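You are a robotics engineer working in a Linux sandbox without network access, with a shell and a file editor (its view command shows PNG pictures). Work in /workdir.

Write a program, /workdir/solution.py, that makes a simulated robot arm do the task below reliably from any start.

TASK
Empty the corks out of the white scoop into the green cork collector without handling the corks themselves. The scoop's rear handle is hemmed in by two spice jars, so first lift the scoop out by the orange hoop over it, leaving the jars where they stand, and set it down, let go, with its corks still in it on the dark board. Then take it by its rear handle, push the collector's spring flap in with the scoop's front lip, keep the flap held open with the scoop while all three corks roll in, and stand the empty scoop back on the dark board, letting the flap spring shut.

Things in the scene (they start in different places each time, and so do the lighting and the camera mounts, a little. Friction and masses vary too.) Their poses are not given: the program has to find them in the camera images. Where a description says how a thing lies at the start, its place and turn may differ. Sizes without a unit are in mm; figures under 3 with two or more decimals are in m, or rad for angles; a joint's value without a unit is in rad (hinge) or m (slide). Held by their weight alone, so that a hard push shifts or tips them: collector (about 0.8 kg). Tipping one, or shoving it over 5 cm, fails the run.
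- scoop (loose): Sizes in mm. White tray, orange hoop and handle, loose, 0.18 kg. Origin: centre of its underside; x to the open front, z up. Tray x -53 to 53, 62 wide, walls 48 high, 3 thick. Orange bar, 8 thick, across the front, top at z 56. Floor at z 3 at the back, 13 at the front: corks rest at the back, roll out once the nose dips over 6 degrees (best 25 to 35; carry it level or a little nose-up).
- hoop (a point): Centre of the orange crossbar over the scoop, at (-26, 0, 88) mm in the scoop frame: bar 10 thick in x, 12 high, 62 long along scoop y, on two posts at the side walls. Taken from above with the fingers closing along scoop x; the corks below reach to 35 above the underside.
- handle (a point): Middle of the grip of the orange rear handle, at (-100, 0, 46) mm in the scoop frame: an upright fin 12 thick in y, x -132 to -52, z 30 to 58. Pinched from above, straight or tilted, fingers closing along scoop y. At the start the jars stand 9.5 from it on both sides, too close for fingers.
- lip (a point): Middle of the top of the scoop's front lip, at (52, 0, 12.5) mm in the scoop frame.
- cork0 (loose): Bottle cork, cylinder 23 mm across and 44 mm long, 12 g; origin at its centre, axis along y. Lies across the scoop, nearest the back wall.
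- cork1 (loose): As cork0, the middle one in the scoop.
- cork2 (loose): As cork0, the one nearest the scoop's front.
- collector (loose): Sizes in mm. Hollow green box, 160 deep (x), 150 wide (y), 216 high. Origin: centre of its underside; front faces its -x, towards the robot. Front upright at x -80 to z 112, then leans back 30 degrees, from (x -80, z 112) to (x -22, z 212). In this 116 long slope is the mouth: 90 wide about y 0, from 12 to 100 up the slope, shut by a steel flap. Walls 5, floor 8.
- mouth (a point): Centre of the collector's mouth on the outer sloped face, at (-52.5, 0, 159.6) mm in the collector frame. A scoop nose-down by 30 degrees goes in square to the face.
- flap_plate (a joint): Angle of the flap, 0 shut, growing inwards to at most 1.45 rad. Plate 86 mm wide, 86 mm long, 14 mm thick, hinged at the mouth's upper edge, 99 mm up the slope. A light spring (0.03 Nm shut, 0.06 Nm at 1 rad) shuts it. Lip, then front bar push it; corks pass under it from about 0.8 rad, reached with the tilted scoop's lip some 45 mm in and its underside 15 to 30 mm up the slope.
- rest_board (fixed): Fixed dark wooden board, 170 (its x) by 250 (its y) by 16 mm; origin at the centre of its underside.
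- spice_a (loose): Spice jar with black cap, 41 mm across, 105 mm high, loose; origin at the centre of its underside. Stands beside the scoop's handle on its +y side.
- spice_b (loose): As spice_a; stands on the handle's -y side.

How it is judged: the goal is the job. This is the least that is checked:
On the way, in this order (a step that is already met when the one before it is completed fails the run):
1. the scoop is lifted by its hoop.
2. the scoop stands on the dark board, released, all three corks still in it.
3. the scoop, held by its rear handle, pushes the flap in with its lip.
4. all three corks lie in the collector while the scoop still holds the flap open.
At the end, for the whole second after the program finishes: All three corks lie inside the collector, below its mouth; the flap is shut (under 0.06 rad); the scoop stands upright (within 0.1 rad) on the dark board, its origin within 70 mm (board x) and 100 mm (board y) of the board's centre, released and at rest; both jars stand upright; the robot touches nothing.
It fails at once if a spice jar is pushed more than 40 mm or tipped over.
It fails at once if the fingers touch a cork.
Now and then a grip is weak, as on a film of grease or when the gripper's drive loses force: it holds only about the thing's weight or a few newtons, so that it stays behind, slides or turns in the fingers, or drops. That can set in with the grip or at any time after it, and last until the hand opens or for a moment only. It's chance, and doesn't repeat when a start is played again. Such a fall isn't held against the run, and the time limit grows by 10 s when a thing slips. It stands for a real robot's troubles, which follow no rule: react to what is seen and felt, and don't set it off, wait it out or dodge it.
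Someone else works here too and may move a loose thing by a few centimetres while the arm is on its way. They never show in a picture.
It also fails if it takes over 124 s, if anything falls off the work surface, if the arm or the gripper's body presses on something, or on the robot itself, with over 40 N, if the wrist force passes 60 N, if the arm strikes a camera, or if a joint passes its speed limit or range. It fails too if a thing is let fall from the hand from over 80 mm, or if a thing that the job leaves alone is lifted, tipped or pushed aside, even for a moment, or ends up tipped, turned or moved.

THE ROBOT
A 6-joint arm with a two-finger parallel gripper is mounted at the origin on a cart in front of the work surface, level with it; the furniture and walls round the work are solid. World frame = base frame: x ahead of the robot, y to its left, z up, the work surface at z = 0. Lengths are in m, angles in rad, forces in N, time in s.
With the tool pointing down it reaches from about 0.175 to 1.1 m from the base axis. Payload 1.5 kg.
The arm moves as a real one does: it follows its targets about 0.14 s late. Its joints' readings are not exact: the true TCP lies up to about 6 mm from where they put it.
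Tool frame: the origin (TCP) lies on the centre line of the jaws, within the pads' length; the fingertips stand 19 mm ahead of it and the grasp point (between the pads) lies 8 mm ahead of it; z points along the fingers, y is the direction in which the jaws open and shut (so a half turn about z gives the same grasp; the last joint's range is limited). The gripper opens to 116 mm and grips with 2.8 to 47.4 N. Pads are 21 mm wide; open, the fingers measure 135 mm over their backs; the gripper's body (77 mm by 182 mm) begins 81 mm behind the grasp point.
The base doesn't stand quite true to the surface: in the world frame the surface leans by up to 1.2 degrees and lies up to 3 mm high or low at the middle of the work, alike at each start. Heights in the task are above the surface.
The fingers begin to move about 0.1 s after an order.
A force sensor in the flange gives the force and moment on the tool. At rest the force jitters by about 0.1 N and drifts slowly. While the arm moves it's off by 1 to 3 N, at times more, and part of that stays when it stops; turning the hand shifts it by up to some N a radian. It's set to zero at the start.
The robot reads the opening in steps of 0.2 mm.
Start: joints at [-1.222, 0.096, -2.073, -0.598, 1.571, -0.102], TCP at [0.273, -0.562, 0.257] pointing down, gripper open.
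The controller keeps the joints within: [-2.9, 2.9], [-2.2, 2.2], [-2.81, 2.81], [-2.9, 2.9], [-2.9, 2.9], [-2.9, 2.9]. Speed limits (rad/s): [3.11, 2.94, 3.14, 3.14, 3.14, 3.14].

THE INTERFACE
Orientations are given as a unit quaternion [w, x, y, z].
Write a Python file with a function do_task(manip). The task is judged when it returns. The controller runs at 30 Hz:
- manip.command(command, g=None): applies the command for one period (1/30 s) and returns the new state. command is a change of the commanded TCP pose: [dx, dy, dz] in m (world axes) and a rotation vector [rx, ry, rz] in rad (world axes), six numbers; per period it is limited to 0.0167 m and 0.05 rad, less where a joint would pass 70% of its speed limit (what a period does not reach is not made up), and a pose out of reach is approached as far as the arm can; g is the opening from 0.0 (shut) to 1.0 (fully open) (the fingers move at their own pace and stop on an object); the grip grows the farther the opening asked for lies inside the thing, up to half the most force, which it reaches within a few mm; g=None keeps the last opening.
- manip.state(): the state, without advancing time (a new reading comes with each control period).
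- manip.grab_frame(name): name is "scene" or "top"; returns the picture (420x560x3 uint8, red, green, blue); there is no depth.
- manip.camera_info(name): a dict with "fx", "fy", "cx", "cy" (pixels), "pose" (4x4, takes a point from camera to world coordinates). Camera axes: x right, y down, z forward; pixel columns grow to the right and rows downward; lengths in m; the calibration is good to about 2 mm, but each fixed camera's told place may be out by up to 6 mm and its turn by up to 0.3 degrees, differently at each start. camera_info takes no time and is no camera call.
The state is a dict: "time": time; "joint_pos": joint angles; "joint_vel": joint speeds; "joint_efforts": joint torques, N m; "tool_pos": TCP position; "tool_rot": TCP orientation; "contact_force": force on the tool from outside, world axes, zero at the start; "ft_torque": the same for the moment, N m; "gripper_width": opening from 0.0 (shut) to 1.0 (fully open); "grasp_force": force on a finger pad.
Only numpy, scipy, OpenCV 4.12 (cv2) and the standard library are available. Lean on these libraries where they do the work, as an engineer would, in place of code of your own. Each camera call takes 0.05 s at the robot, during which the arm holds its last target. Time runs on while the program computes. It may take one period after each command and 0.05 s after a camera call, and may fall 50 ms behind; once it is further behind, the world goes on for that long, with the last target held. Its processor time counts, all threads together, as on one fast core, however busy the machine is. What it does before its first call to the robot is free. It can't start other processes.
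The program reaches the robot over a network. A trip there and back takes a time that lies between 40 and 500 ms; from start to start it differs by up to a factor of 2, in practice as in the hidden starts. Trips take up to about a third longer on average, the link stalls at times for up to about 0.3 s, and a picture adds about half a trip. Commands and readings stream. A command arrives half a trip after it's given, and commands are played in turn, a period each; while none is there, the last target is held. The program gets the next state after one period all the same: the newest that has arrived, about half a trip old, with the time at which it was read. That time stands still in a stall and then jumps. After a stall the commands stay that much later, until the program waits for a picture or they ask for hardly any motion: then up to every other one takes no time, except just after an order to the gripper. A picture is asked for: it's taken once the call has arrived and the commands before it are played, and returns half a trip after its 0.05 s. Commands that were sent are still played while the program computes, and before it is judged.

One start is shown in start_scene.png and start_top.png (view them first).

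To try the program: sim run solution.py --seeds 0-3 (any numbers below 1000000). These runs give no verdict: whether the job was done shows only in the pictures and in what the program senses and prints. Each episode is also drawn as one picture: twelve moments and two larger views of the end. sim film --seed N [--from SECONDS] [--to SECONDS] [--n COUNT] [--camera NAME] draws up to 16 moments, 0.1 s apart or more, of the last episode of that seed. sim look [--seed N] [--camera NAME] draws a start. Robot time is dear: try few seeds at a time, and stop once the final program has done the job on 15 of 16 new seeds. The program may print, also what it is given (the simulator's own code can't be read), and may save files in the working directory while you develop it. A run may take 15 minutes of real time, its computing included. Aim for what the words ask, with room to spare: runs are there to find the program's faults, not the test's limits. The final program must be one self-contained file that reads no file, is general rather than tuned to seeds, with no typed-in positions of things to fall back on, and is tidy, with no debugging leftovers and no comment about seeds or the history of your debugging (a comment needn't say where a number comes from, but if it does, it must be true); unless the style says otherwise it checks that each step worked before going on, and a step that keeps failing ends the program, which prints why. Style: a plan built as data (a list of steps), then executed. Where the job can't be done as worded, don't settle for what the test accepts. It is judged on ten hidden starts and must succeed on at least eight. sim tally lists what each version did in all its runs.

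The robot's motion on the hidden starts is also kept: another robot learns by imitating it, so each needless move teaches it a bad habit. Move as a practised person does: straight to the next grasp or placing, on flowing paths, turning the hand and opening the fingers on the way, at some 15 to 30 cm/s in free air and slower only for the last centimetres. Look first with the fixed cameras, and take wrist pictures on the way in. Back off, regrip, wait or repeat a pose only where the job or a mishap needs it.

View /workdir/start_scene.png

View /workdir/start_top.png

```bash
cd /workdir; ls -la; sim --help; sim run --help; sim look --help; sim film --help; nproc; python3 -V
```

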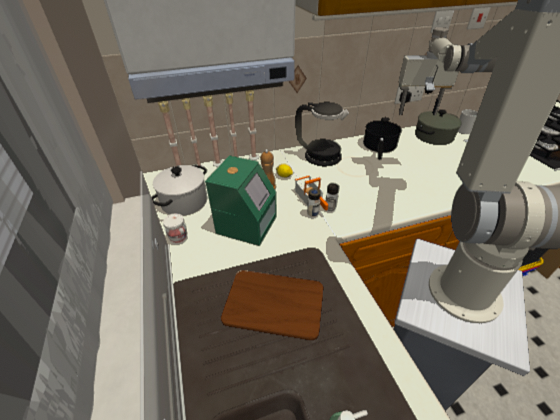

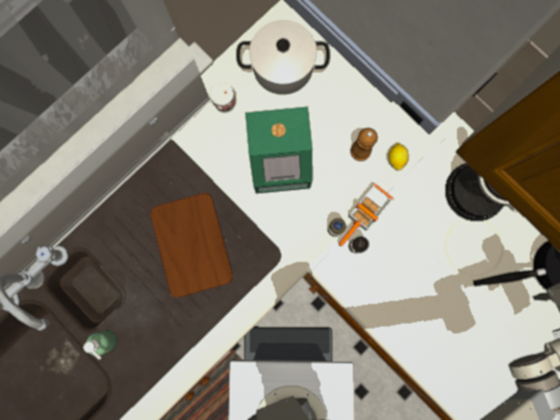

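```text
total 608
drwxr-xr-x  3 agent agent   4096 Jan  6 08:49 .
drwxr-xr-x 23 root  root    4096 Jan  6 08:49 ..
drwxr-xr-x  2 agent agent   4096 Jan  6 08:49 pics
-rw-r--r--  1 agent agent 314363 Jan  1  1970 start_scene.png
-rw-r--r--  1 agent agent 294814 Jan  1  1970 start_top.png
usage: sim [-h] {run,look,film,tally} ...

positional arguments:
  {run,look,film,tally}

options:
  -h, --help            show this help message and exit
usage: sim run [-h] [--seeds SEEDS] [--film] program

positional arguments:
  program

options:
  -h, --help     show this help message and exit
  --seeds SEEDS
  --film
usage: sim look [-h] [--seed SEED] [--camera CAMERA]

options:
  -h, --help       show this help message and exit
  --seed SEED
  --camera CAMERA
usage: sim film [-h] [--seed SEED] [--from START] [--to STOP] [--n N]
                [--camera CAMERA]

options:
  -h, --help       show this help message and exit
  --seed SEED
  --from START
  --to STOP
  --n N
  --camera CAMERA
4
Python 3.13.15
```

```bash
cd /workdir; ls pics; sim look --seed 1; sim look --seed 2 --camera top; sim tally; ls pics
cat > probe.py <<'E'
import numpy as np, cv2, pickle, time, os
def do_task(m):
    s=m.state()
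    d={'s':s}
    for n in ('scene','top'):
        d[n]=m.grab_frame(n); d[n+'_i']=m.camera_info(n); print(d[n+'_i'], m.state()['time'])
    print(s)
    k=len([f for f in os.listdir('data') if f.startswith('p')])
    pickle.dump(d,open('data/p%d_%d.pkl'%(k,os.getpid()),'wb'))
    for i in range(5):
        print(m.command([0]*6)['time'])
E
mkdir -p data; sim run probe.py --seeds 0-1; ls data pics
```

```text
picture: /workdir/pics/look_1.png
picture: /workdir/pics/look_2.png
no runs yet
look_1.png
look_2.png
seed 0: ran (2.4 s)
  peaks (forces smoothed over 0.04 s; joint_speed as a share of its limit): {'wrist_N': 0.03, 'joint_speed': 0.0}
  printed:
    {'fx': 318.8539646156533, 'fy': 318.8539646156533, 'cx': 280.32356066689226, 'cy': 210.88668328741306, 'pose': array([[-0.91570377, -0.23927035,  0.32285647,  0.21136336],
           [-0.40123957,  0.588801  , -0.70165533,  0.67214805],
           [-0.0222129 , -0.77205122, -0.63517203,  0.71722571],
           [ 0.        ,  0.        ,  0.        ,  1.        ]])} 0.2917
    {'fx': 543.2241374311376, 'fy': 543.2241374311376, 'cx': 274.23608710985695, 'cy': 204.15616012021894, 'pose': array([[ 0.00255148, -0.98982498,  0.14226735,  0.35496311],
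           [-0.99986438, -0.00483988, -0.01574147,  0.07615229],
           [ 0.01626986, -0.14220789, -0.98970309,  1.43555759],
           [ 0.        ,  0.        ,  0.        ,  1.        ]])} 0.6917
    {'time': 0.0, 'joint_pos': array([-1.2215091 ,  0.09602541, -2.07381094, -0.59747451,  1.57080209,
           -0.10252158]), 'joint_vel': array([ 0.00075087, -0.00058423, -0.00171809, -0.00167091, -0.00174338,
            0.00050022]), 'joint_efforts': array([ 3.89864695e-02, -2.94525723e+01,  1.61101891e+01, -2.34729700e+00,
           -4.44506799e-03,  2.45510405e-03]), 'tool_pos': array([ 0.27268245, -0.56189344,  0.25668862]), 'tool_rot': array([-4.83438392e-04,  8.47523648e-01, -5.30757057e-01, -6.15629860e-04]), 'contact_force': array([0., 0., 0.]), 'ft_torque': array([-6.23532577e-05, -8.77330256e-04,  5.30706196e-04]), 'grasp_force': 0.0, 'gripper_width': 0.9992932253059819}
    0.725
    0.7583
    0.7917
    0.825
    0.8583
seed 1: ran (2.25 s)
  peaks (forces smoothed over 0.04 s; joint_speed as a share of its limit): {'wrist_N': 0.03, 'joint_speed': 0.0}
  printed:
    {'fx': 318.8539646156533, 'fy': 318.8539646156533, 'cx': 280.32356066689226, 'cy': 210.88668328741306, 'pose': array([[-0.89186621, -0.28494856,  0.35125346,  0.22750873],
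           [-0.45225321,  0.57290707, -0.68355287,  0.6905702 ],
           [-0.00645818, -0.76849321, -0.63982535,  0.71979138],
           [ 0.        ,  0.        ,  0.        ,  1.        ]])} 0.25
    {'fx': 543.2241374311376, 'fy': 543.2241374311376, 'cx': 274.23608710985695, 'cy': 204.15616012021894, 'pose': array([[-0.01932383, -0.99284159,  0.117865  ,  0.35478268],
           [-0.99964031,  0.01699306, -0.02074803,  0.06539886],
           [ 0.01859662, -0.11822354, -0.99281285,  1.43122468],
           [ 0.        ,  0.        ,  0.        ,  1.        ]])} 0.5917
    {'time': 0.0, 'joint_pos': array([-1.22149913,  0.09603455, -2.07382484, -0.59748444,  1.57080491,
           -0.1024952 ]), 'joint_vel': array([-0.00040812,  0.00023278, -0.0014709 , -0.00104314,  0.00148171,
            0.00196259]), 'joint_efforts': array([ 4.02798936e-02, -2.94603937e+01,  1.61131412e+01, -2.34641122e+00,
            2.14593313e-03,  5.62363923e-03]), 'tool_pos': array([ 0.27268692, -0.56188577,  0.2566766 ]), 'tool_rot': array([-4.88570598e-04,  8.47519290e-01, -5.30764007e-01, -6.19947156e-04]), 'contact_force': array([0., 0., 0.]), 'ft_torque': array([0.01016876, 0.00677878, 0.0038317 ]), 'grasp_force': 0.0, 'gripper_width': 0.9992932253059819}
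    0.625
    0.6583
    0.6917
    0.725
    0.7583
seed 0 drawn, picture: /workdir/pics/film_2_0.png
seed 1 drawn, picture: /workdir/pics/film_2_1.png
2 run
data:
p0_894.pkl
p1_893.pkl

pics:
film_2_0.png
film_2_1.png
look_1.png
look_2.png
```

View /workdir/pics/look_1.png

View /workdir/pics/look_2.png

View /workdir/pics/film_2_0.png

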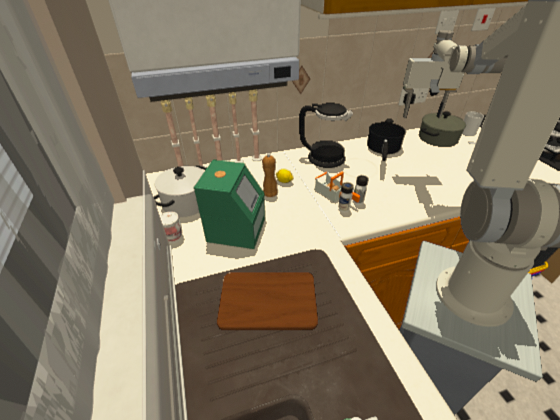

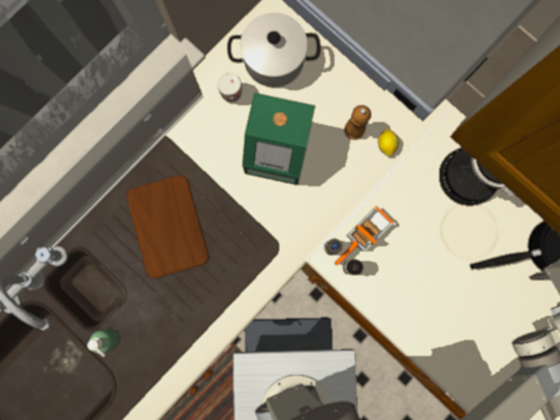

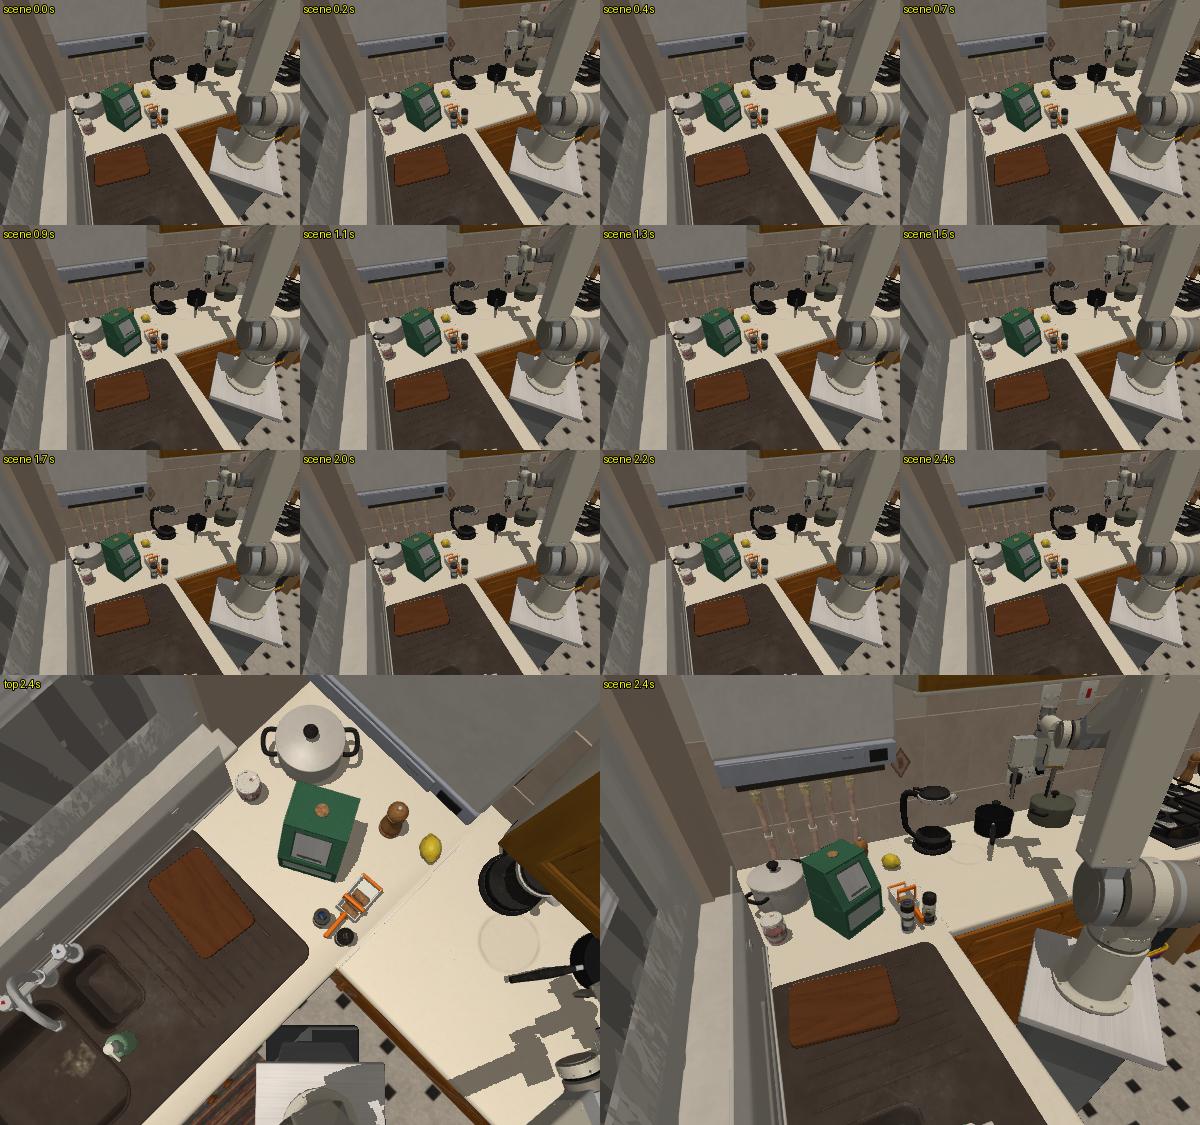

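```bash
cd /workdir; rm data/*; cat > probe.py <<'E'
import numpy as np, cv2, pickle, time, os
def do_task(m):
    d={'s':m.state()}
    for n in ('scene','top'):
        d[n]=m.grab_frame(n); d[n+'_i']=m.camera_info(n)
    d['top2']=m.grab_frame('top')
    f='data/p_%.5f.pkl'%d['top_i']['pose'][0,3]
    pickle.dump(d,open(f,'wb')); print(f,m.state()['time'])
E
sim run probe.py --seeds 0-11 | grep -E "^seed .*ran|data/" | tee map.txt
python3 - <<'E'
import os,re
L=open('map.txt').read().split('\n')
for a,b in zip(L[0::2],L[1::2]):
    os.rename(b.split()[0],'data/s%s.pkl'%re.match(r'seed (\d+)',a)[1])
import pickle,cv2,numpy as np
T=[];S=[]
for i in range(12):
    d=pickle.load(open(f'data/s{i}.pkl','rb'))
    T.append(d['top'][40:330,110:450]);S.append(d['scene'][110:360,150:400])
    print(np.abs(d['top'].astype(int)-d['top2']).std())
g=lambda X:np.vstack([np.hstack(X[i*4:i*4+4]) for i in range(3)])[...,::-1]
cv2.imwrite('pics/T.png',g(T));cv2.imwrite('pics/S.png',cv2.resize(g(S),None,fx=1.4,fy=1.4))
E
```

View /workdir/pics/T.png

View /workdir/pics/S.png

```text
seed 0: ran (2.52 s)
    data/p_0.35496.pkl 1.1
seed 1: ran (2.32 s)
    data/p_0.35478.pkl 0.925
seed 2: ran (2.22 s)
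    data/p_0.34077.pkl 0.8333
seed 3: ran (2.39 s)
    data/p_0.35607.pkl 0.9917
seed 4: ran (2.55 s)
    data/p_0.35701.pkl 1.1333
seed 5: ran (2.22 s)
    data/p_0.33113.pkl 0.8333
seed 6: ran (2.28 s)
    data/p_0.33890.pkl 0.8917
seed 7: ran (2.67 s)
    data/p_0.35614.pkl 1.2333
seed 8: ran (2.78 s)
    data/p_0.33008.pkl 1.3333
seed 9: ran (2.76 s)
    data/p_0.32876.pkl 1.3167
seed 10: ran (2.64 s)
    data/p_0.34371.pkl 1.2083
seed 11: ran (2.45 s)
    data/p_0.33233.pkl 1.0417
0.6951478832954416
0.7189357765417174
0.7131820514131958
0.7216594706472046
0.7014296871202698
0.7221880892795836
0.7006233692338943
0.7474570133751841
0.713034862098027
0.7097398641509886
0.7014441909250896
0.7130125842060681
```

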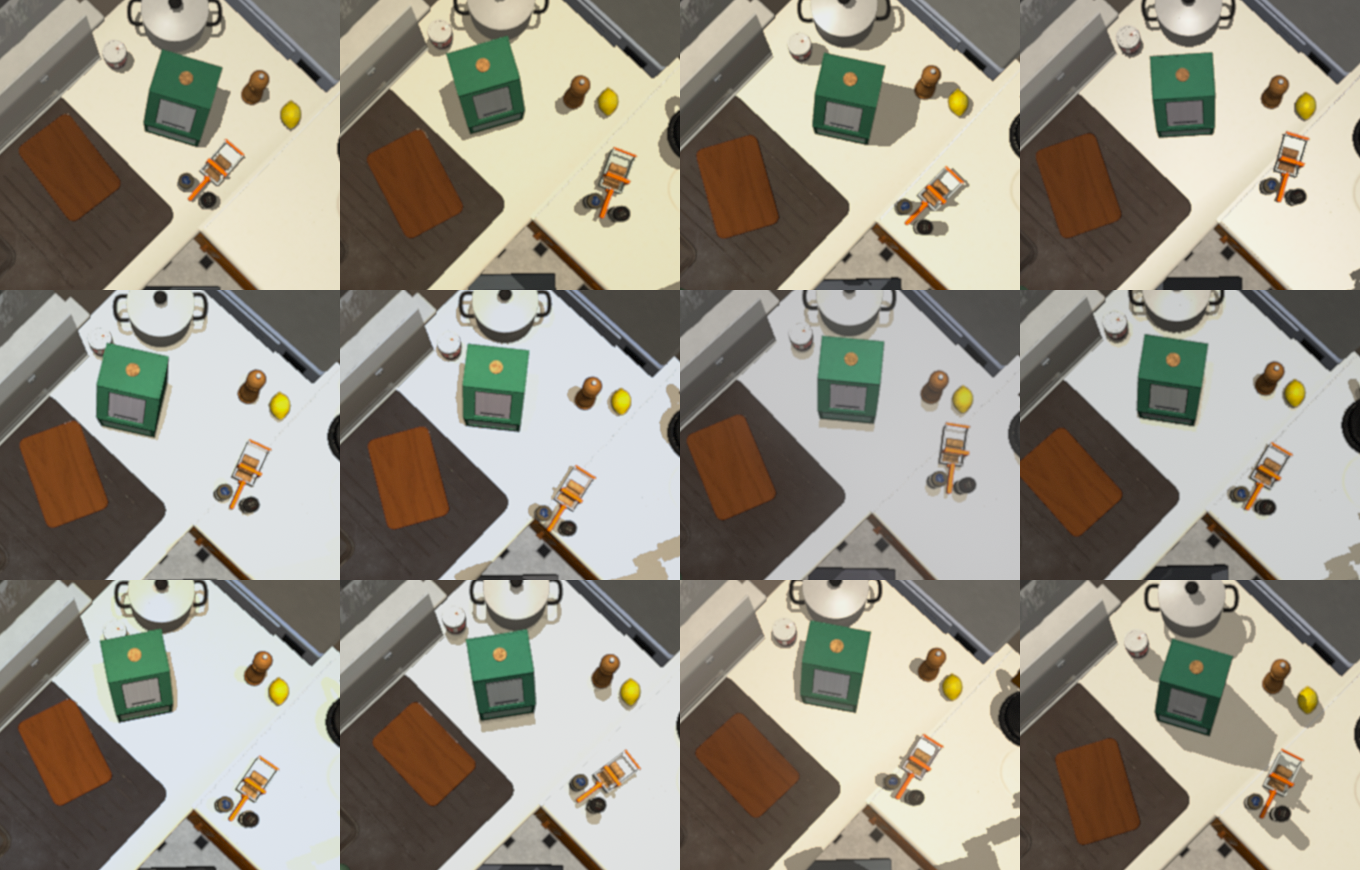

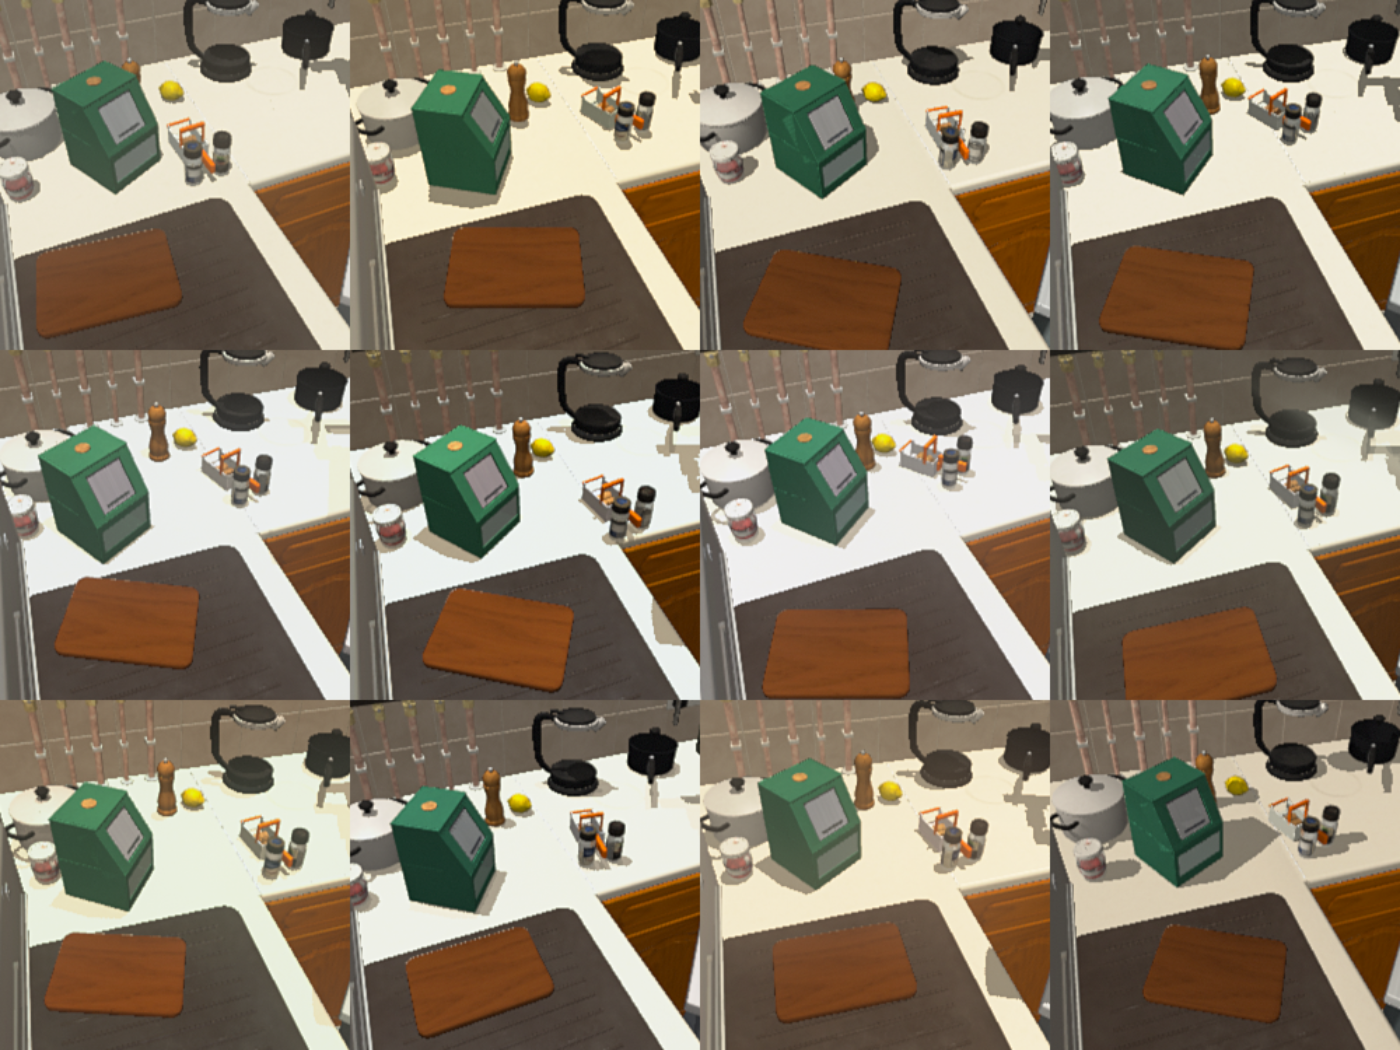

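```bash
cd /workdir; python3 - <<'E'
import pickle,cv2,numpy as np
rows=[]
for i,(a,b,c) in zip((0,6,11),[((325,215),(293,213),(295,135)),((385,205),(315,190),(280,130)),((372,240),(335,195),(285,148))]):
    d=pickle.load(open(f'data/s{i}.pkl','rb'))
    cr=lambda im,p,r:cv2.resize(im[p[1]-r:p[1]+r,p[0]-r:p[0]+r],(480,480),interpolation=cv2.INTER_CUBIC)
    rows.append(np.hstack([cr(d['top'],a,40),cr(d['scene'],b,35),cr(d['top'],c,55)]))
cv2.imwrite('pics/Z.png',np.vstack(rows)[...,::-1])
E
```

View /workdir/pics/Z.png

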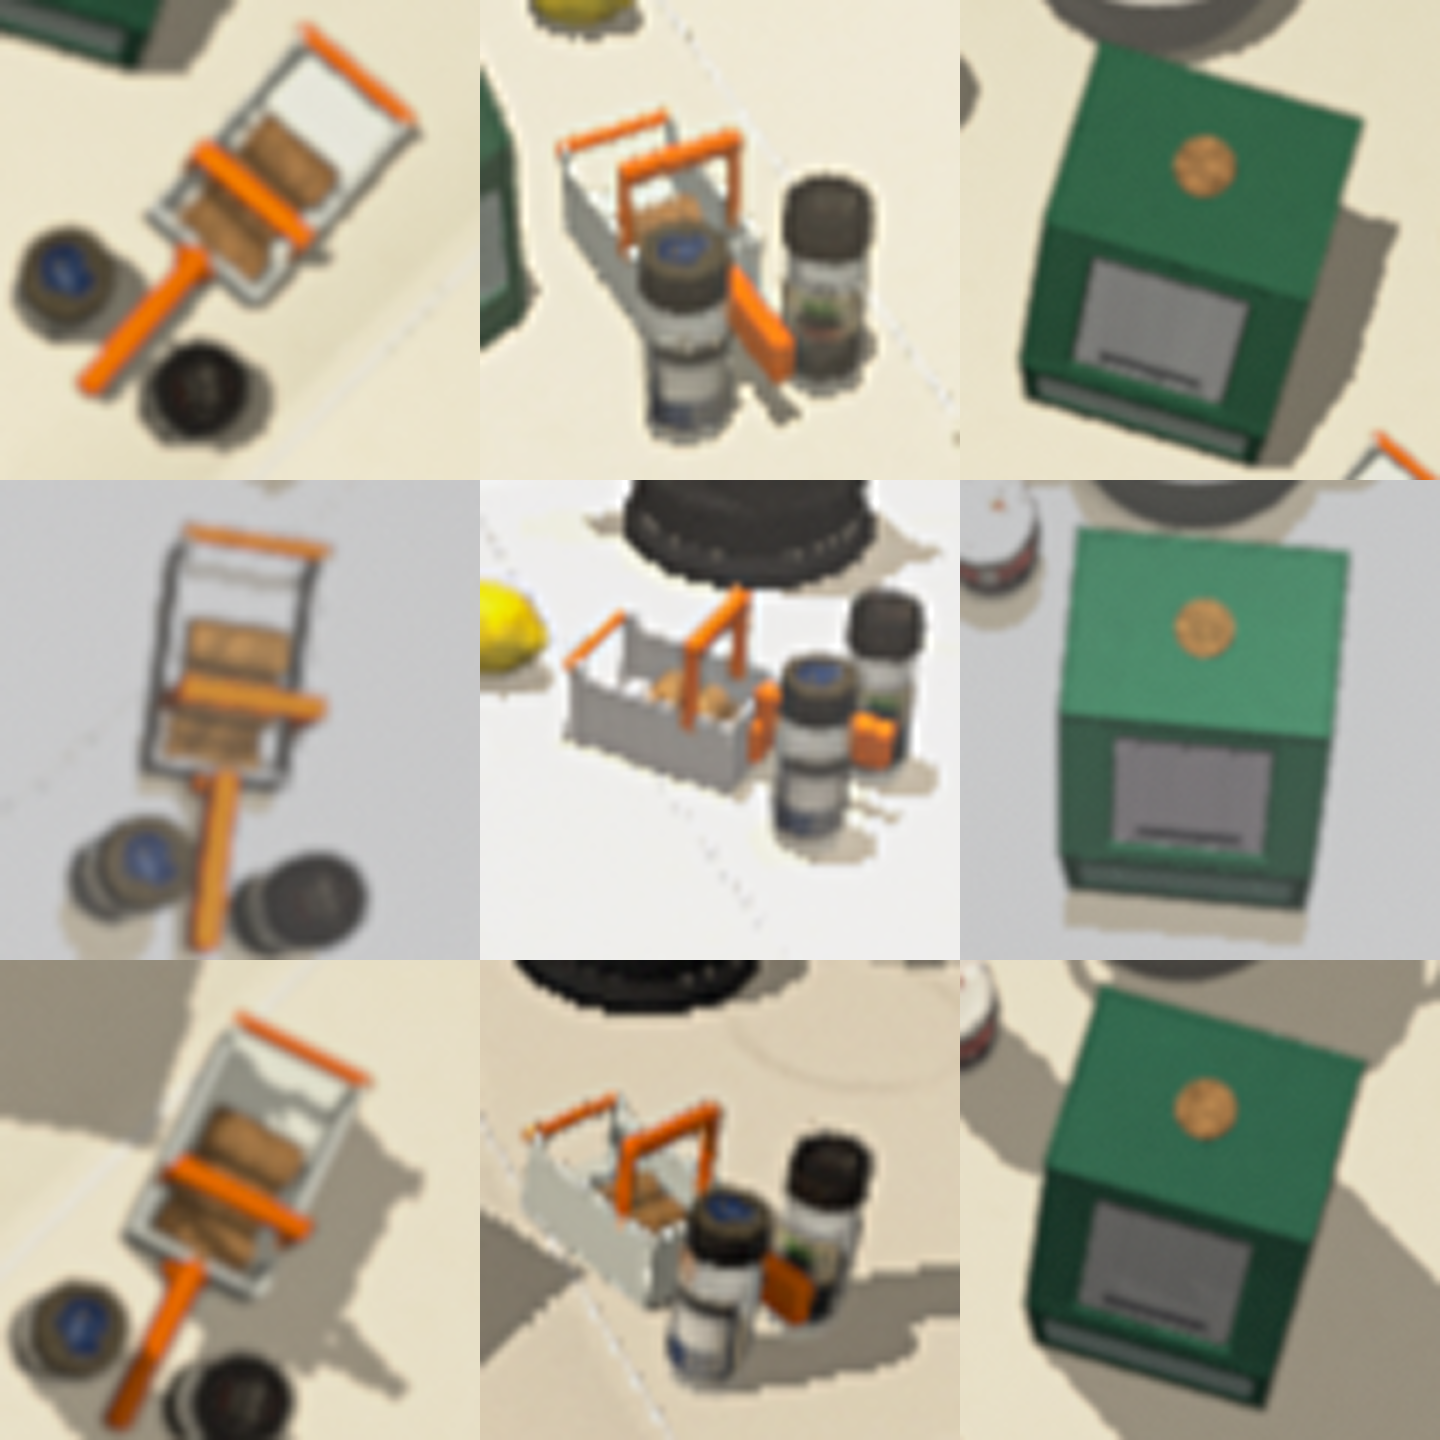

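```bash
cd /workdir; cat > vision.py <<'E'
import itertools

import cv2
import numpy as np
from scipy.ndimage import map_coordinates
from scipy.optimize import least_squares
from scipy.spatial import ConvexHull
from scipy.spatial.transform import Rotation

MM = 1e-3
DEG = np.pi / 180
CAMERAS = ("scene", "top")


# ---------------------------------------------------------------- geometry

def pose(xyz=(0, 0, 0), yaw=0.0, dip=0.0):
    """Pose at xyz whose x axis heads along `yaw` and points down by `dip`."""
    T = np.eye(4)
    T[:3, :3] = cv2.Rodrigues(np.array([0.0, 0.0, yaw]))[0] @ cv2.Rodrigues(np.array([0.0, dip, 0.0]))[0]
    T[:3, 3] = xyz
    return T


def twist(v):
    """Pose from a shift v[:3] and a rotation vector v[3:]."""
    T = np.eye(4)
    T[:3, :3] = cv2.Rodrigues(np.asarray(v[3:], float))[0]
    T[:3, 3] = v[:3]
    return T


def apply(T, points):
    return np.asarray(points) @ T[:3, :3].T + T[:3, 3]


def heading(T):
    return np.arctan2(T[1, 0], T[0, 0])


def lean(T):
    return np.arccos(np.clip(T[2, 2], -1, 1))


def wrap(angle):
    return (angle + np.pi) % (2 * np.pi) - np.pi


inv = np.linalg.inv


class Solid:
    """A convex body, from its corners in mm."""

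    def __init__(self, corners):
        self.hull = ConvexHull(np.array(corners, float) * MM)
        self.planes = np.unique(self.hull.equations.round(7), axis=0)

    def edge_samples(self, step, margin):
        """Rows of (point, edge direction, normal of one face, normal of the other)."""
        hull, rows = self.hull, []
        for i, neighbours in enumerate(hull.neighbors):
            for j in neighbours[neighbours > i]:
                n1, n2 = hull.equations[[i, j], :3]
                a, b = hull.points[np.intersect1d(hull.simplices[i], hull.simplices[j])]
                length = np.linalg.norm(b - a)
                if n1 @ n2 < 0.999 and length > 2 * margin:
                    along = (b - a) / length
                    count = max(1, round((length - 2 * margin) / step))
                    for s in margin + (np.arange(count) + 0.5) / count * (length - 2 * margin):
                        rows.append([a + s * along, along, n1, n2])
        return rows

    def blocks(self, eye, rays, reach):
        """Whether eye + t * ray passes through the body for some t < reach."""
        slope = rays @ self.planes[:, :3].T
        t = -(self.planes[:, :3] @ eye + self.planes[:, 3]) / np.where(slope == 0, 1e-12, slope)
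        enter = np.where(slope < 0, t, -np.inf).max(axis=1)
        leave = np.where(slope >= 0, t, np.inf).min(axis=1)
        return (enter < leave) & (enter < reach)


def box(x, y, z):
    return Solid(list(itertools.product(x, y, z)))


class Model:
    """A thing whose painted parts stand out in one linear mix of red, green and blue."""

    def __init__(self, painted, plain, mix, contrast, step, margin):
        self.painted, self.plain, self.contrast = painted, plain, contrast
        self.mix = np.array([mix], np.float32)
        self.edges = np.array([row for s in painted for row in s.edge_samples(step * MM, margin * MM)])


SCOOP = Model(
    painted=[box((-132, -52), (-6, 6), (30, 58)), box((-31, -21), (-31, 31), (82, 94)),
             box((45, 53), (-31, 31), (48, 56)),
             box((-31, -21), (27, 31), (48, 82)), box((-31, -21), (-31, -27), (48, 82))],
    plain=[box((-53, 53), (28, 31), (0, 48)), box((-53, 53), (-31, -28), (0, 48)),
           box((-53, -50), (-31, 31), (0, 48))],
    mix=(1, 0, -1), contrast=14, step=3, margin=2)
COLLECTOR = Model(
    painted=[Solid([(x, y, z) for y in (-75, 75)
                    for x, z in ((-80, 0), (-80, 112), (-20, 216), (80, 216), (80, 0))])],
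    plain=[], mix=(-1, 1, 0), contrast=5, step=8, margin=6)
BOARD = Model(painted=[box((-85, 85), (-125, 125), (0, 16))],
              plain=[], mix=(1, -1, 0), contrast=6, step=10, margin=22)


# ------------------------------------------------------------------ vision

class View:
    """One picture and the camera that took it."""

    def __init__(self, image, info, camera_pose):
        self.image, self.pose = image.astype(np.float32), camera_pose
        self.focal, self.centre = np.array([info["fx"], info["fy"]]), np.array([info["cx"], info["cy"]])

    def tint(self, model):
        return cv2.transform(self.image, model.mix)

    def project(self, points, camera_pose=None):
        T = self.pose if camera_pose is None else camera_pose
        p = (points - T[:3, 3]) @ T[:3, :3]
        return p[..., :2] / p[..., 2:] * self.focal + self.centre

    def rays(self, pixels):
        return np.c_[(pixels - self.centre) / self.focal, np.ones(len(pixels))] @ self.pose[:3, :3].T

    def on_plane(self, pixels, z):
        rays = self.rays(pixels)
        return self.pose[:3, 3] + rays * ((z - self.pose[2, 3]) / rays[:, 2:])

    def outline(self, model, T):
        """The visible outline of the painted parts: model points, pixels, outward normals."""
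        eye = apply(inv(T), self.pose[:3, 3])
        point, along, n1, n2 = model.edges.transpose(1, 0, 2)
        keep = ((point - eye) * n1).sum(1) * ((point - eye) * n2).sum(1) < 0
        point, along, out = point[keep], along[keep], (n1 + n2)[keep]
        pixel = self.project(apply(T, point))
        tangent = self.project(apply(T, point + MM * along)) - pixel
        normal = tangent[:, ::-1] * (1, -1) / np.linalg.norm(tangent, axis=1, keepdims=True)
        normal *= np.sign(((self.project(apply(T, point + MM * out)) - pixel) * normal).sum(1))[:, None]
        hidden = np.zeros(len(point), bool)
        for solid in model.plain:
            hidden |= solid.blocks(eye, point - eye, 0.998)
        for gap in (0.3, 2.0):
            beside = self.rays(pixel + gap * normal) @ T[:3, :3]
            for solid in model.painted:
                hidden |= solid.blocks(eye, beside, np.inf)
        return point[~hidden], pixel[~hidden], normal[~hidden]

    def match(self, model, T, reach):
        """Edges found within `reach` pixels of the outline, and the share of it that has one."""
        point, pixel, normal = self.outline(model, T)
        offsets = np.arange(-reach - 0.75, reach + 0.76, 0.25)
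        line = pixel[:, None] + offsets[:, None] * normal[:, None]
        profile = map_coordinates(self.tint(model), [line[..., 1], line[..., 0]], order=1, mode="nearest")
        drop = profile[:, :-4] - profile[:, 4:]
        best, peak = drop.argmax(axis=1), drop.max(axis=1)
        good = (peak > model.contrast) & (best > 0) & (best < drop.shape[1] - 1)
        near = np.abs(np.arange(drop.shape[1]) - best[:, None]) <= 4
        weight = np.clip(drop - 0.6 * peak[:, None], 0, None) * near
        shift = (weight @ offsets[2:-2])[good] / weight[good].sum(axis=1)
        found = pixel[good] + shift[:, None] * normal[good]
        return (point[good], found, normal[good]), good.mean()

    def misfit(self, edges, T, camera_pose=None):
        point, found, normal = edges
        return ((self.project(apply(T, point), camera_pose) - found) * normal).sum(axis=1)


def blob_pose(view, model, level, height, size):
    """Centre and long axis of the tinted patch that is nearest to `size` seen from above."""
    mask = cv2.morphologyEx((view.tint(model) > level).astype(np.uint8), cv2.MORPH_OPEN, np.ones((3, 3)))
    best = None
    for contour in cv2.findContours(mask, cv2.RETR_EXTERNAL, cv2.CHAIN_APPROX_SIMPLE)[0]:
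        if cv2.contourArea(contour) > 800:
            flat = view.on_plane(contour[:, 0].astype(float), height)[:, :2].astype(np.float32)
            centre, sides, angle = cv2.minAreaRect(flat)
            error = np.abs(np.sort(sides) - size).sum() + 1 - cv2.contourArea(flat) / np.prod(sides)
            if best is None or error < best[0]:
                best = error, centre, angle * DEG + (np.pi / 2 if sides[0] > sides[1] else 0)
    return best


def search(views, model, guess, shifts, turns):
    """Of all the given shifts and turns about z of `guess`, the one that shows the strongest outline."""
    scores = np.zeros((len(turns), len(shifts)))
    poses = [guess @ pose(yaw=turn) for turn in turns]
    for view in views:
        tint = cv2.GaussianBlur(view.tint(model), (0, 0), 0.8)
        for row, T in zip(scores, poses):
            point, _, normal = view.outline(model, T)
            some = slice(None, None, max(1, len(point) // 40))
            pixel = view.project(apply(T, point[some]) + shifts[:, None]).astype(np.float32)
            step = (1.3 * normal[some]).astype(np.float32)
            drop = cv2.remap(tint, pixel - step, None, cv2.INTER_LINEAR) - cv2.remap(tint, pixel + step, None, cv2.INTER_LINEAR)
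            row += np.clip(drop, -4 * model.contrast, 4 * model.contrast).mean(axis=1)
    i, j = np.unravel_index(scores.argmax(), scores.shape)
    return pose(shifts[j]) @ poses[i], scores[i, j] / (4 * model.contrast * len(views))


def grid(radius, step, heights=(0,)):
    line = np.arange(-radius, radius + step / 2, step)
    return np.array(list(itertools.product(line, line, heights)))


def soften(residual):
    """Pixel residuals, scaled so that least squares all but ignores outliers."""
    return np.sign(residual) * np.sqrt(np.log1p((residual / 0.5) ** 2))


def refine(views, model, guess, spread):
    """Fit a pose to the edges; `spread` is the guess's uncertainty along and about its own axes."""
    x = np.zeros(6)
    for reach in (3, 2, 1.5):
        T = guess @ twist(x * spread)
        edges = [view.match(model, T, reach)[0] for view in views]

        def residuals(x):
            T = guess @ twist(x * spread)
            return np.concatenate([soften(v.misfit(e, T)) * 0.5 for v, e in zip(views, edges)] + [x])
        x = least_squares(residuals, x, method="lm", xtol=1e-2, ftol=1e-3).x
    T = guess @ twist(x * spread)
    return T, [view.match(model, T, 1.0)[1] for view in views]


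def survey(views, models, guesses):
    """Fit things that stand on the surface, the surface and the cameras' errors all together."""
    spread = np.r_[np.tile([3 * MM] * 3 + [0.15 * DEG] * 3, 2), 2 * MM, 0.6 * DEG, 0.6 * DEG,
                   np.tile([0.05, 0.05, 0.3], len(models))]
    middle = pose(np.mean([T[:3, 3] for T in guesses], axis=0) * (1, 1, 0))
    told = [view.pose for view in views]

    def unpack(x):
        x = x * spread
        cameras = [T @ twist(v) for T, v in zip(told, x[:12].reshape(2, 6))]
        surface = middle @ twist([0, 0, *x[12:15], 0]) @ inv(middle)
        things = [surface @ T @ pose((a, b, 0), c) for T, (a, b, c) in zip(guesses, x[15:].reshape(-1, 3))]
        return cameras, surface, things

    x = np.zeros(len(spread))
    for reach in (5, 3, 2):
        edges = [[view.match(m, T, reach)[0] for view in views] for m, T in zip(models, unpack(x)[2])]

        def residuals(x):
            cameras, _, things = unpack(x)
            misfits = [view.misfit(e, T, camera) for T, per_view in zip(things, edges)
                       for view, camera, e in zip(views, cameras, per_view)]
            return np.r_[soften(np.concatenate(misfits) * 2 / reach) * 0.5, x]
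        x = least_squares(residuals, x, method="lm", xtol=1e-2, ftol=1e-2).x
        for view, camera in zip(views, unpack(x)[0]):
            view.pose = camera
    survey.x = x
    return unpack(x)[1:]


def find_scoop(views, z):
    """Rough pose of the upright scoop anywhere on the level z."""
    top = views[-1]
    ridge = cv2.morphologyEx(top.tint(SCOOP), cv2.MORPH_TOPHAT, np.ones((9, 9)))
    density = cv2.GaussianBlur(np.clip(ridge - 60, 0, None), (0, 0), 12)
    spot = top.on_plane(np.array([cv2.minMaxLoc(density)[3]], float), z + 0.06)[0]
    T, _ = search([top], SCOOP, pose((spot[0], spot[1], z)), grid(0.07, 0.005), np.arange(0, 360, 8) * DEG)
    return search([top], SCOOP, T, grid(0.008, 0.002), np.arange(-6, 7, 3) * DEG)


def first_look(views):
    top = views[-1]
    _, centre, yaw = blob_pose(top, BOARD, 30, 0.016, (0.17, 0.25))
    board = pose((*centre, 0), yaw)
    _, centre, yaw = blob_pose(top, COLLECTOR, 18, 0.16, (0.15, 0.17))
    away = np.arctan2(centre[1], centre[0])
    yaw = away + wrap(4 * (yaw - away)) / 4
    collector, _ = search([top], COLLECTOR, pose((*centre, 0), yaw), grid(0.024, 0.003), np.arange(-9, 10, 3) * DEG)
    scoop, _ = find_scoop(views, 0.0)
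    return survey(views, (BOARD, COLLECTOR, SCOOP), (board, collector, scoop))
E
cat > tv.py <<'E'
import pickle,time,sys
from vision import *
np.set_printoptions(precision=2,suppress=True,linewidth=200)
def overlay(v,m,T,r,S=400):
    pt,px,n=v.outline(m,T); c=px.mean(0).round().astype(int); k=S/(2*r)
    im=cv2.resize(cv2.getRectSubPix(v.image,(2*r,2*r),(c[0]-.5,c[1]-.5)),(S,S),interpolation=cv2.INTER_CUBIC).clip(0,255).astype(np.uint8)
    for p in px: cv2.circle(im,tuple(((p-c+r+.5)*k).astype(int).tolist()),1,(0,0,255),-1)
    for p in v.match(m,T,2)[0][1]: cv2.circle(im,tuple(((p-c+r+.5)*k).astype(int).tolist()),1,(0,255,255),-1)
    return im
if __name__=='__main__':
  rows=[]
  for i in range(12):
    d=pickle.load(open(f'data/s{i}.pkl','rb'))
    V=[View(d[n],d[n+'_i'],d[n+'_i']['pose']) for n in CAMERAS]
    t=time.process_time(); surf,th=first_look(V); t=time.process_time()-t
    print(i,'%.2fs'%t,[np.r_[T[:3,3]*1e3,heading(T)/DEG].round() for T in th]); print('    ',survey.x[:15])
    print('    ',[ '%.2f/%.2f/%.2f'%(v.match(m,T,1)[1],np.mean(r:=v.misfit(v.match(m,T,2)[0],T)),r.std()) for m,T in zip((BOARD,COLLECTOR,SCOOP),th) for v in V])
    if i in(0,6): 
        for v in V: rows.append(np.hstack([overlay(v,m,T,r) for m,T,r in zip((BOARD,COLLECTOR,SCOOP),th,(64,52,40))]))
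  cv2.imwrite('pics/O.png',np.vstack(rows)[...,::-1])
E
OMP_NUM_THREADS=1 python3 tv.py
```

View /workdir/pics/O.png

```text
0 0.29s [array([551., 300.,  -5., 128.]), array([706.,   8.,  -3., -17.]), array([ 561., -102.,   -4.,  -41.])]
     [-0.77 -0.08 -1.15  0.48 -0.92  0.14  1.07  0.09 -1.95 -0.55  0.85  0.16 -1.83 -0.25 -0.7 ]
     ['1.00/0.09/0.33', '1.00/0.12/0.11', '1.00/-0.01/0.25', '0.83/0.60/0.43', '0.80/0.54/0.49', '0.90/0.48/0.38']
1 0.27s [array([487., 263.,  -7., 117.]), array([714.,  67.,  -4.,  15.]), array([ 509., -267.,   -3.,  -22.])]
     [ 0.04  0.13 -2.26  0.21 -0.07 -0.18  1.58 -1.08 -2.03  1.11  1.41  0.31 -2.35 -0.67 -0.56]
     ['0.99/0.14/0.30', '1.00/0.05/0.15', '1.00/0.28/0.32', '0.89/0.50/0.38', '0.75/0.31/0.62', '0.66/0.74/0.60']
2 0.25s [array([493., 329.,  -7., 105.]), array([694.,  26.,  -4., -14.]), array([ 468., -215.,   -5.,  -48.])]
     [-0.53 -1.18 -1.85  1.24 -0.43  0.2   0.81 -0.07 -1.84 -0.33  0.57 -0.08 -2.62 -0.51 -0.93]
     ['1.00/0.06/0.20', '1.00/0.12/0.18', '1.00/0.09/0.22', '0.78/0.61/0.39', '0.78/0.49/0.43', '0.78/0.57/0.60']
3 0.28s [array([491., 325.,  -7., 109.]), array([704.,  39.,  -2.,   4.]), array([ 564., -249.,   -2.,  -18.])]
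     [ 0.26 -0.07 -0.99  0.25  0.29  0.2   0.52 -0.77 -2.16  0.5   0.28 -0.14 -1.96 -0.74 -1.37]
     ['0.96/0.15/0.43', '1.00/0.17/0.16', '1.00/0.11/0.34', '0.72/0.66/0.55', '0.76/0.31/0.60', '0.69/0.66/0.61']
4 0.28s [array([526., 293.,  -5., 109.]), array([714., 103.,  -3., -13.]), array([ 538., -201.,   -3.,  -28.])]
     [ 0.23  0.28 -0.83 -0.56  0.14  0.85  0.63 -0.92 -2.52  0.59  1.08 -0.58 -1.98 -0.33 -0.47]
     ['0.99/0.14/0.33', '1.00/0.10/0.10', '0.98/0.17/0.39', '0.61/0.85/0.59', '0.58/0.48/0.70', '0.63/0.75/0.66']
5 0.27s [array([500., 293.,  -6., 105.]), array([713.,  53.,  -3.,  -8.]), array([ 460., -151.,   -1.,  -34.])]
     [-0.    0.1  -1.31 -0.1   0.41  0.14  0.95 -0.75 -1.56  1.    0.68 -0.33 -1.59 -0.98 -0.14]
     ['0.93/0.24/0.59', '1.00/0.11/0.13', '0.94/0.11/0.42', '0.70/0.55/0.49', '0.57/0.60/0.69', '0.67/0.74/0.53']
6 0.27s [array([502., 335.,  -5., 115.]), array([716.,  21.,  -1.,  -4.]), array([ 486., -218.,   -1.,   84.])]
     [ 0.28  0.34 -0.62 -0.12  0.01 -0.12  0.52 -0.74 -1.73  0.58  0.29  0.3  -1.3  -0.75 -0.93]
     ['1.00/0.09/0.28', '1.00/0.09/0.13', '1.00/0.08/0.26', '0.82/0.47/0.28', '0.13/-0.28/0.99', '0.32/0.13/0.52']
7 0.35s [array([468., 314.,  -5., 131.]), array([720.,  42.,  -3., -10.]), array([ 497., -214.,   -2.,  -33.])]
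     [-0.54 -0.52 -1.21  0.72 -0.76 -0.41  0.83  0.03 -1.13 -0.07  0.49  0.57 -1.54 -0.5  -0.22]
     ['0.81/0.51/0.63', '1.00/0.12/0.10', '0.39/-0.02/0.58', '0.75/0.24/0.49', '0.62/0.48/0.64', '0.69/0.74/0.54']
8 0.35s [array([549., 293.,  -4., 116.]), array([719.,  90.,  -2.,  10.]), array([ 458., -217.,   -3.,  -38.])]
     [ 0.28  0.28 -0.75 -0.43  0.01  0.03  0.54 -0.87 -1.82  0.79  0.74  0.14 -1.46 -0.41 -0.92]
     ['0.97/0.12/0.40', '1.00/-0.07/0.10', '0.90/0.15/0.48', '0.81/0.57/0.51', '0.60/0.49/0.66', '0.69/0.71/0.62']
9 0.35s [array([526., 270.,  -3., 135.]), array([709.,  61.,  -4.,  11.]), array([ 478., -245.,   -5.,  -54.])]
     [-0.69 -0.25 -0.95  0.49 -1.17 -0.1   0.82  0.07 -2.14 -0.34  0.99  0.53 -1.92  0.37 -0.01]
     ['0.75/0.56/0.73', '1.00/0.12/0.17', '0.95/0.06/0.43', '0.64/0.74/0.59', '0.76/0.33/0.60', '0.79/0.60/0.45']
10 0.26s [array([498., 278.,  -5., 132.]), array([729.,  37.,  -2., -13.]), array([ 502., -193.,   -3.,  -35.])]
     [-0.23  0.3  -0.91  0.22 -0.24 -0.04  0.92 -0.52 -2.1   0.32  0.55  0.15 -1.67 -0.39 -0.53]
     ['1.00/0.11/0.40', '1.00/0.11/0.10', '1.00/-0.00/0.20', '0.95/0.47/0.28', '0.66/0.45/0.59', '0.82/0.66/0.47']
11 0.33s [array([443., 266.,  -7., 108.]), array([692.,  21.,  -3., -16.]), array([ 495., -218.,   -3.,  -26.])]
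     [ 0.13  0.15 -1.34  0.03 -0.01  0.17  0.94 -0.95 -2.27  0.69  0.89 -0.   -2.11 -0.75 -0.58]
     ['1.00/0.08/0.23', '1.00/0.11/0.16', '1.00/0.09/0.20', '0.78/0.61/0.50', '0.72/0.55/0.50', '0.65/0.82/0.57']
```

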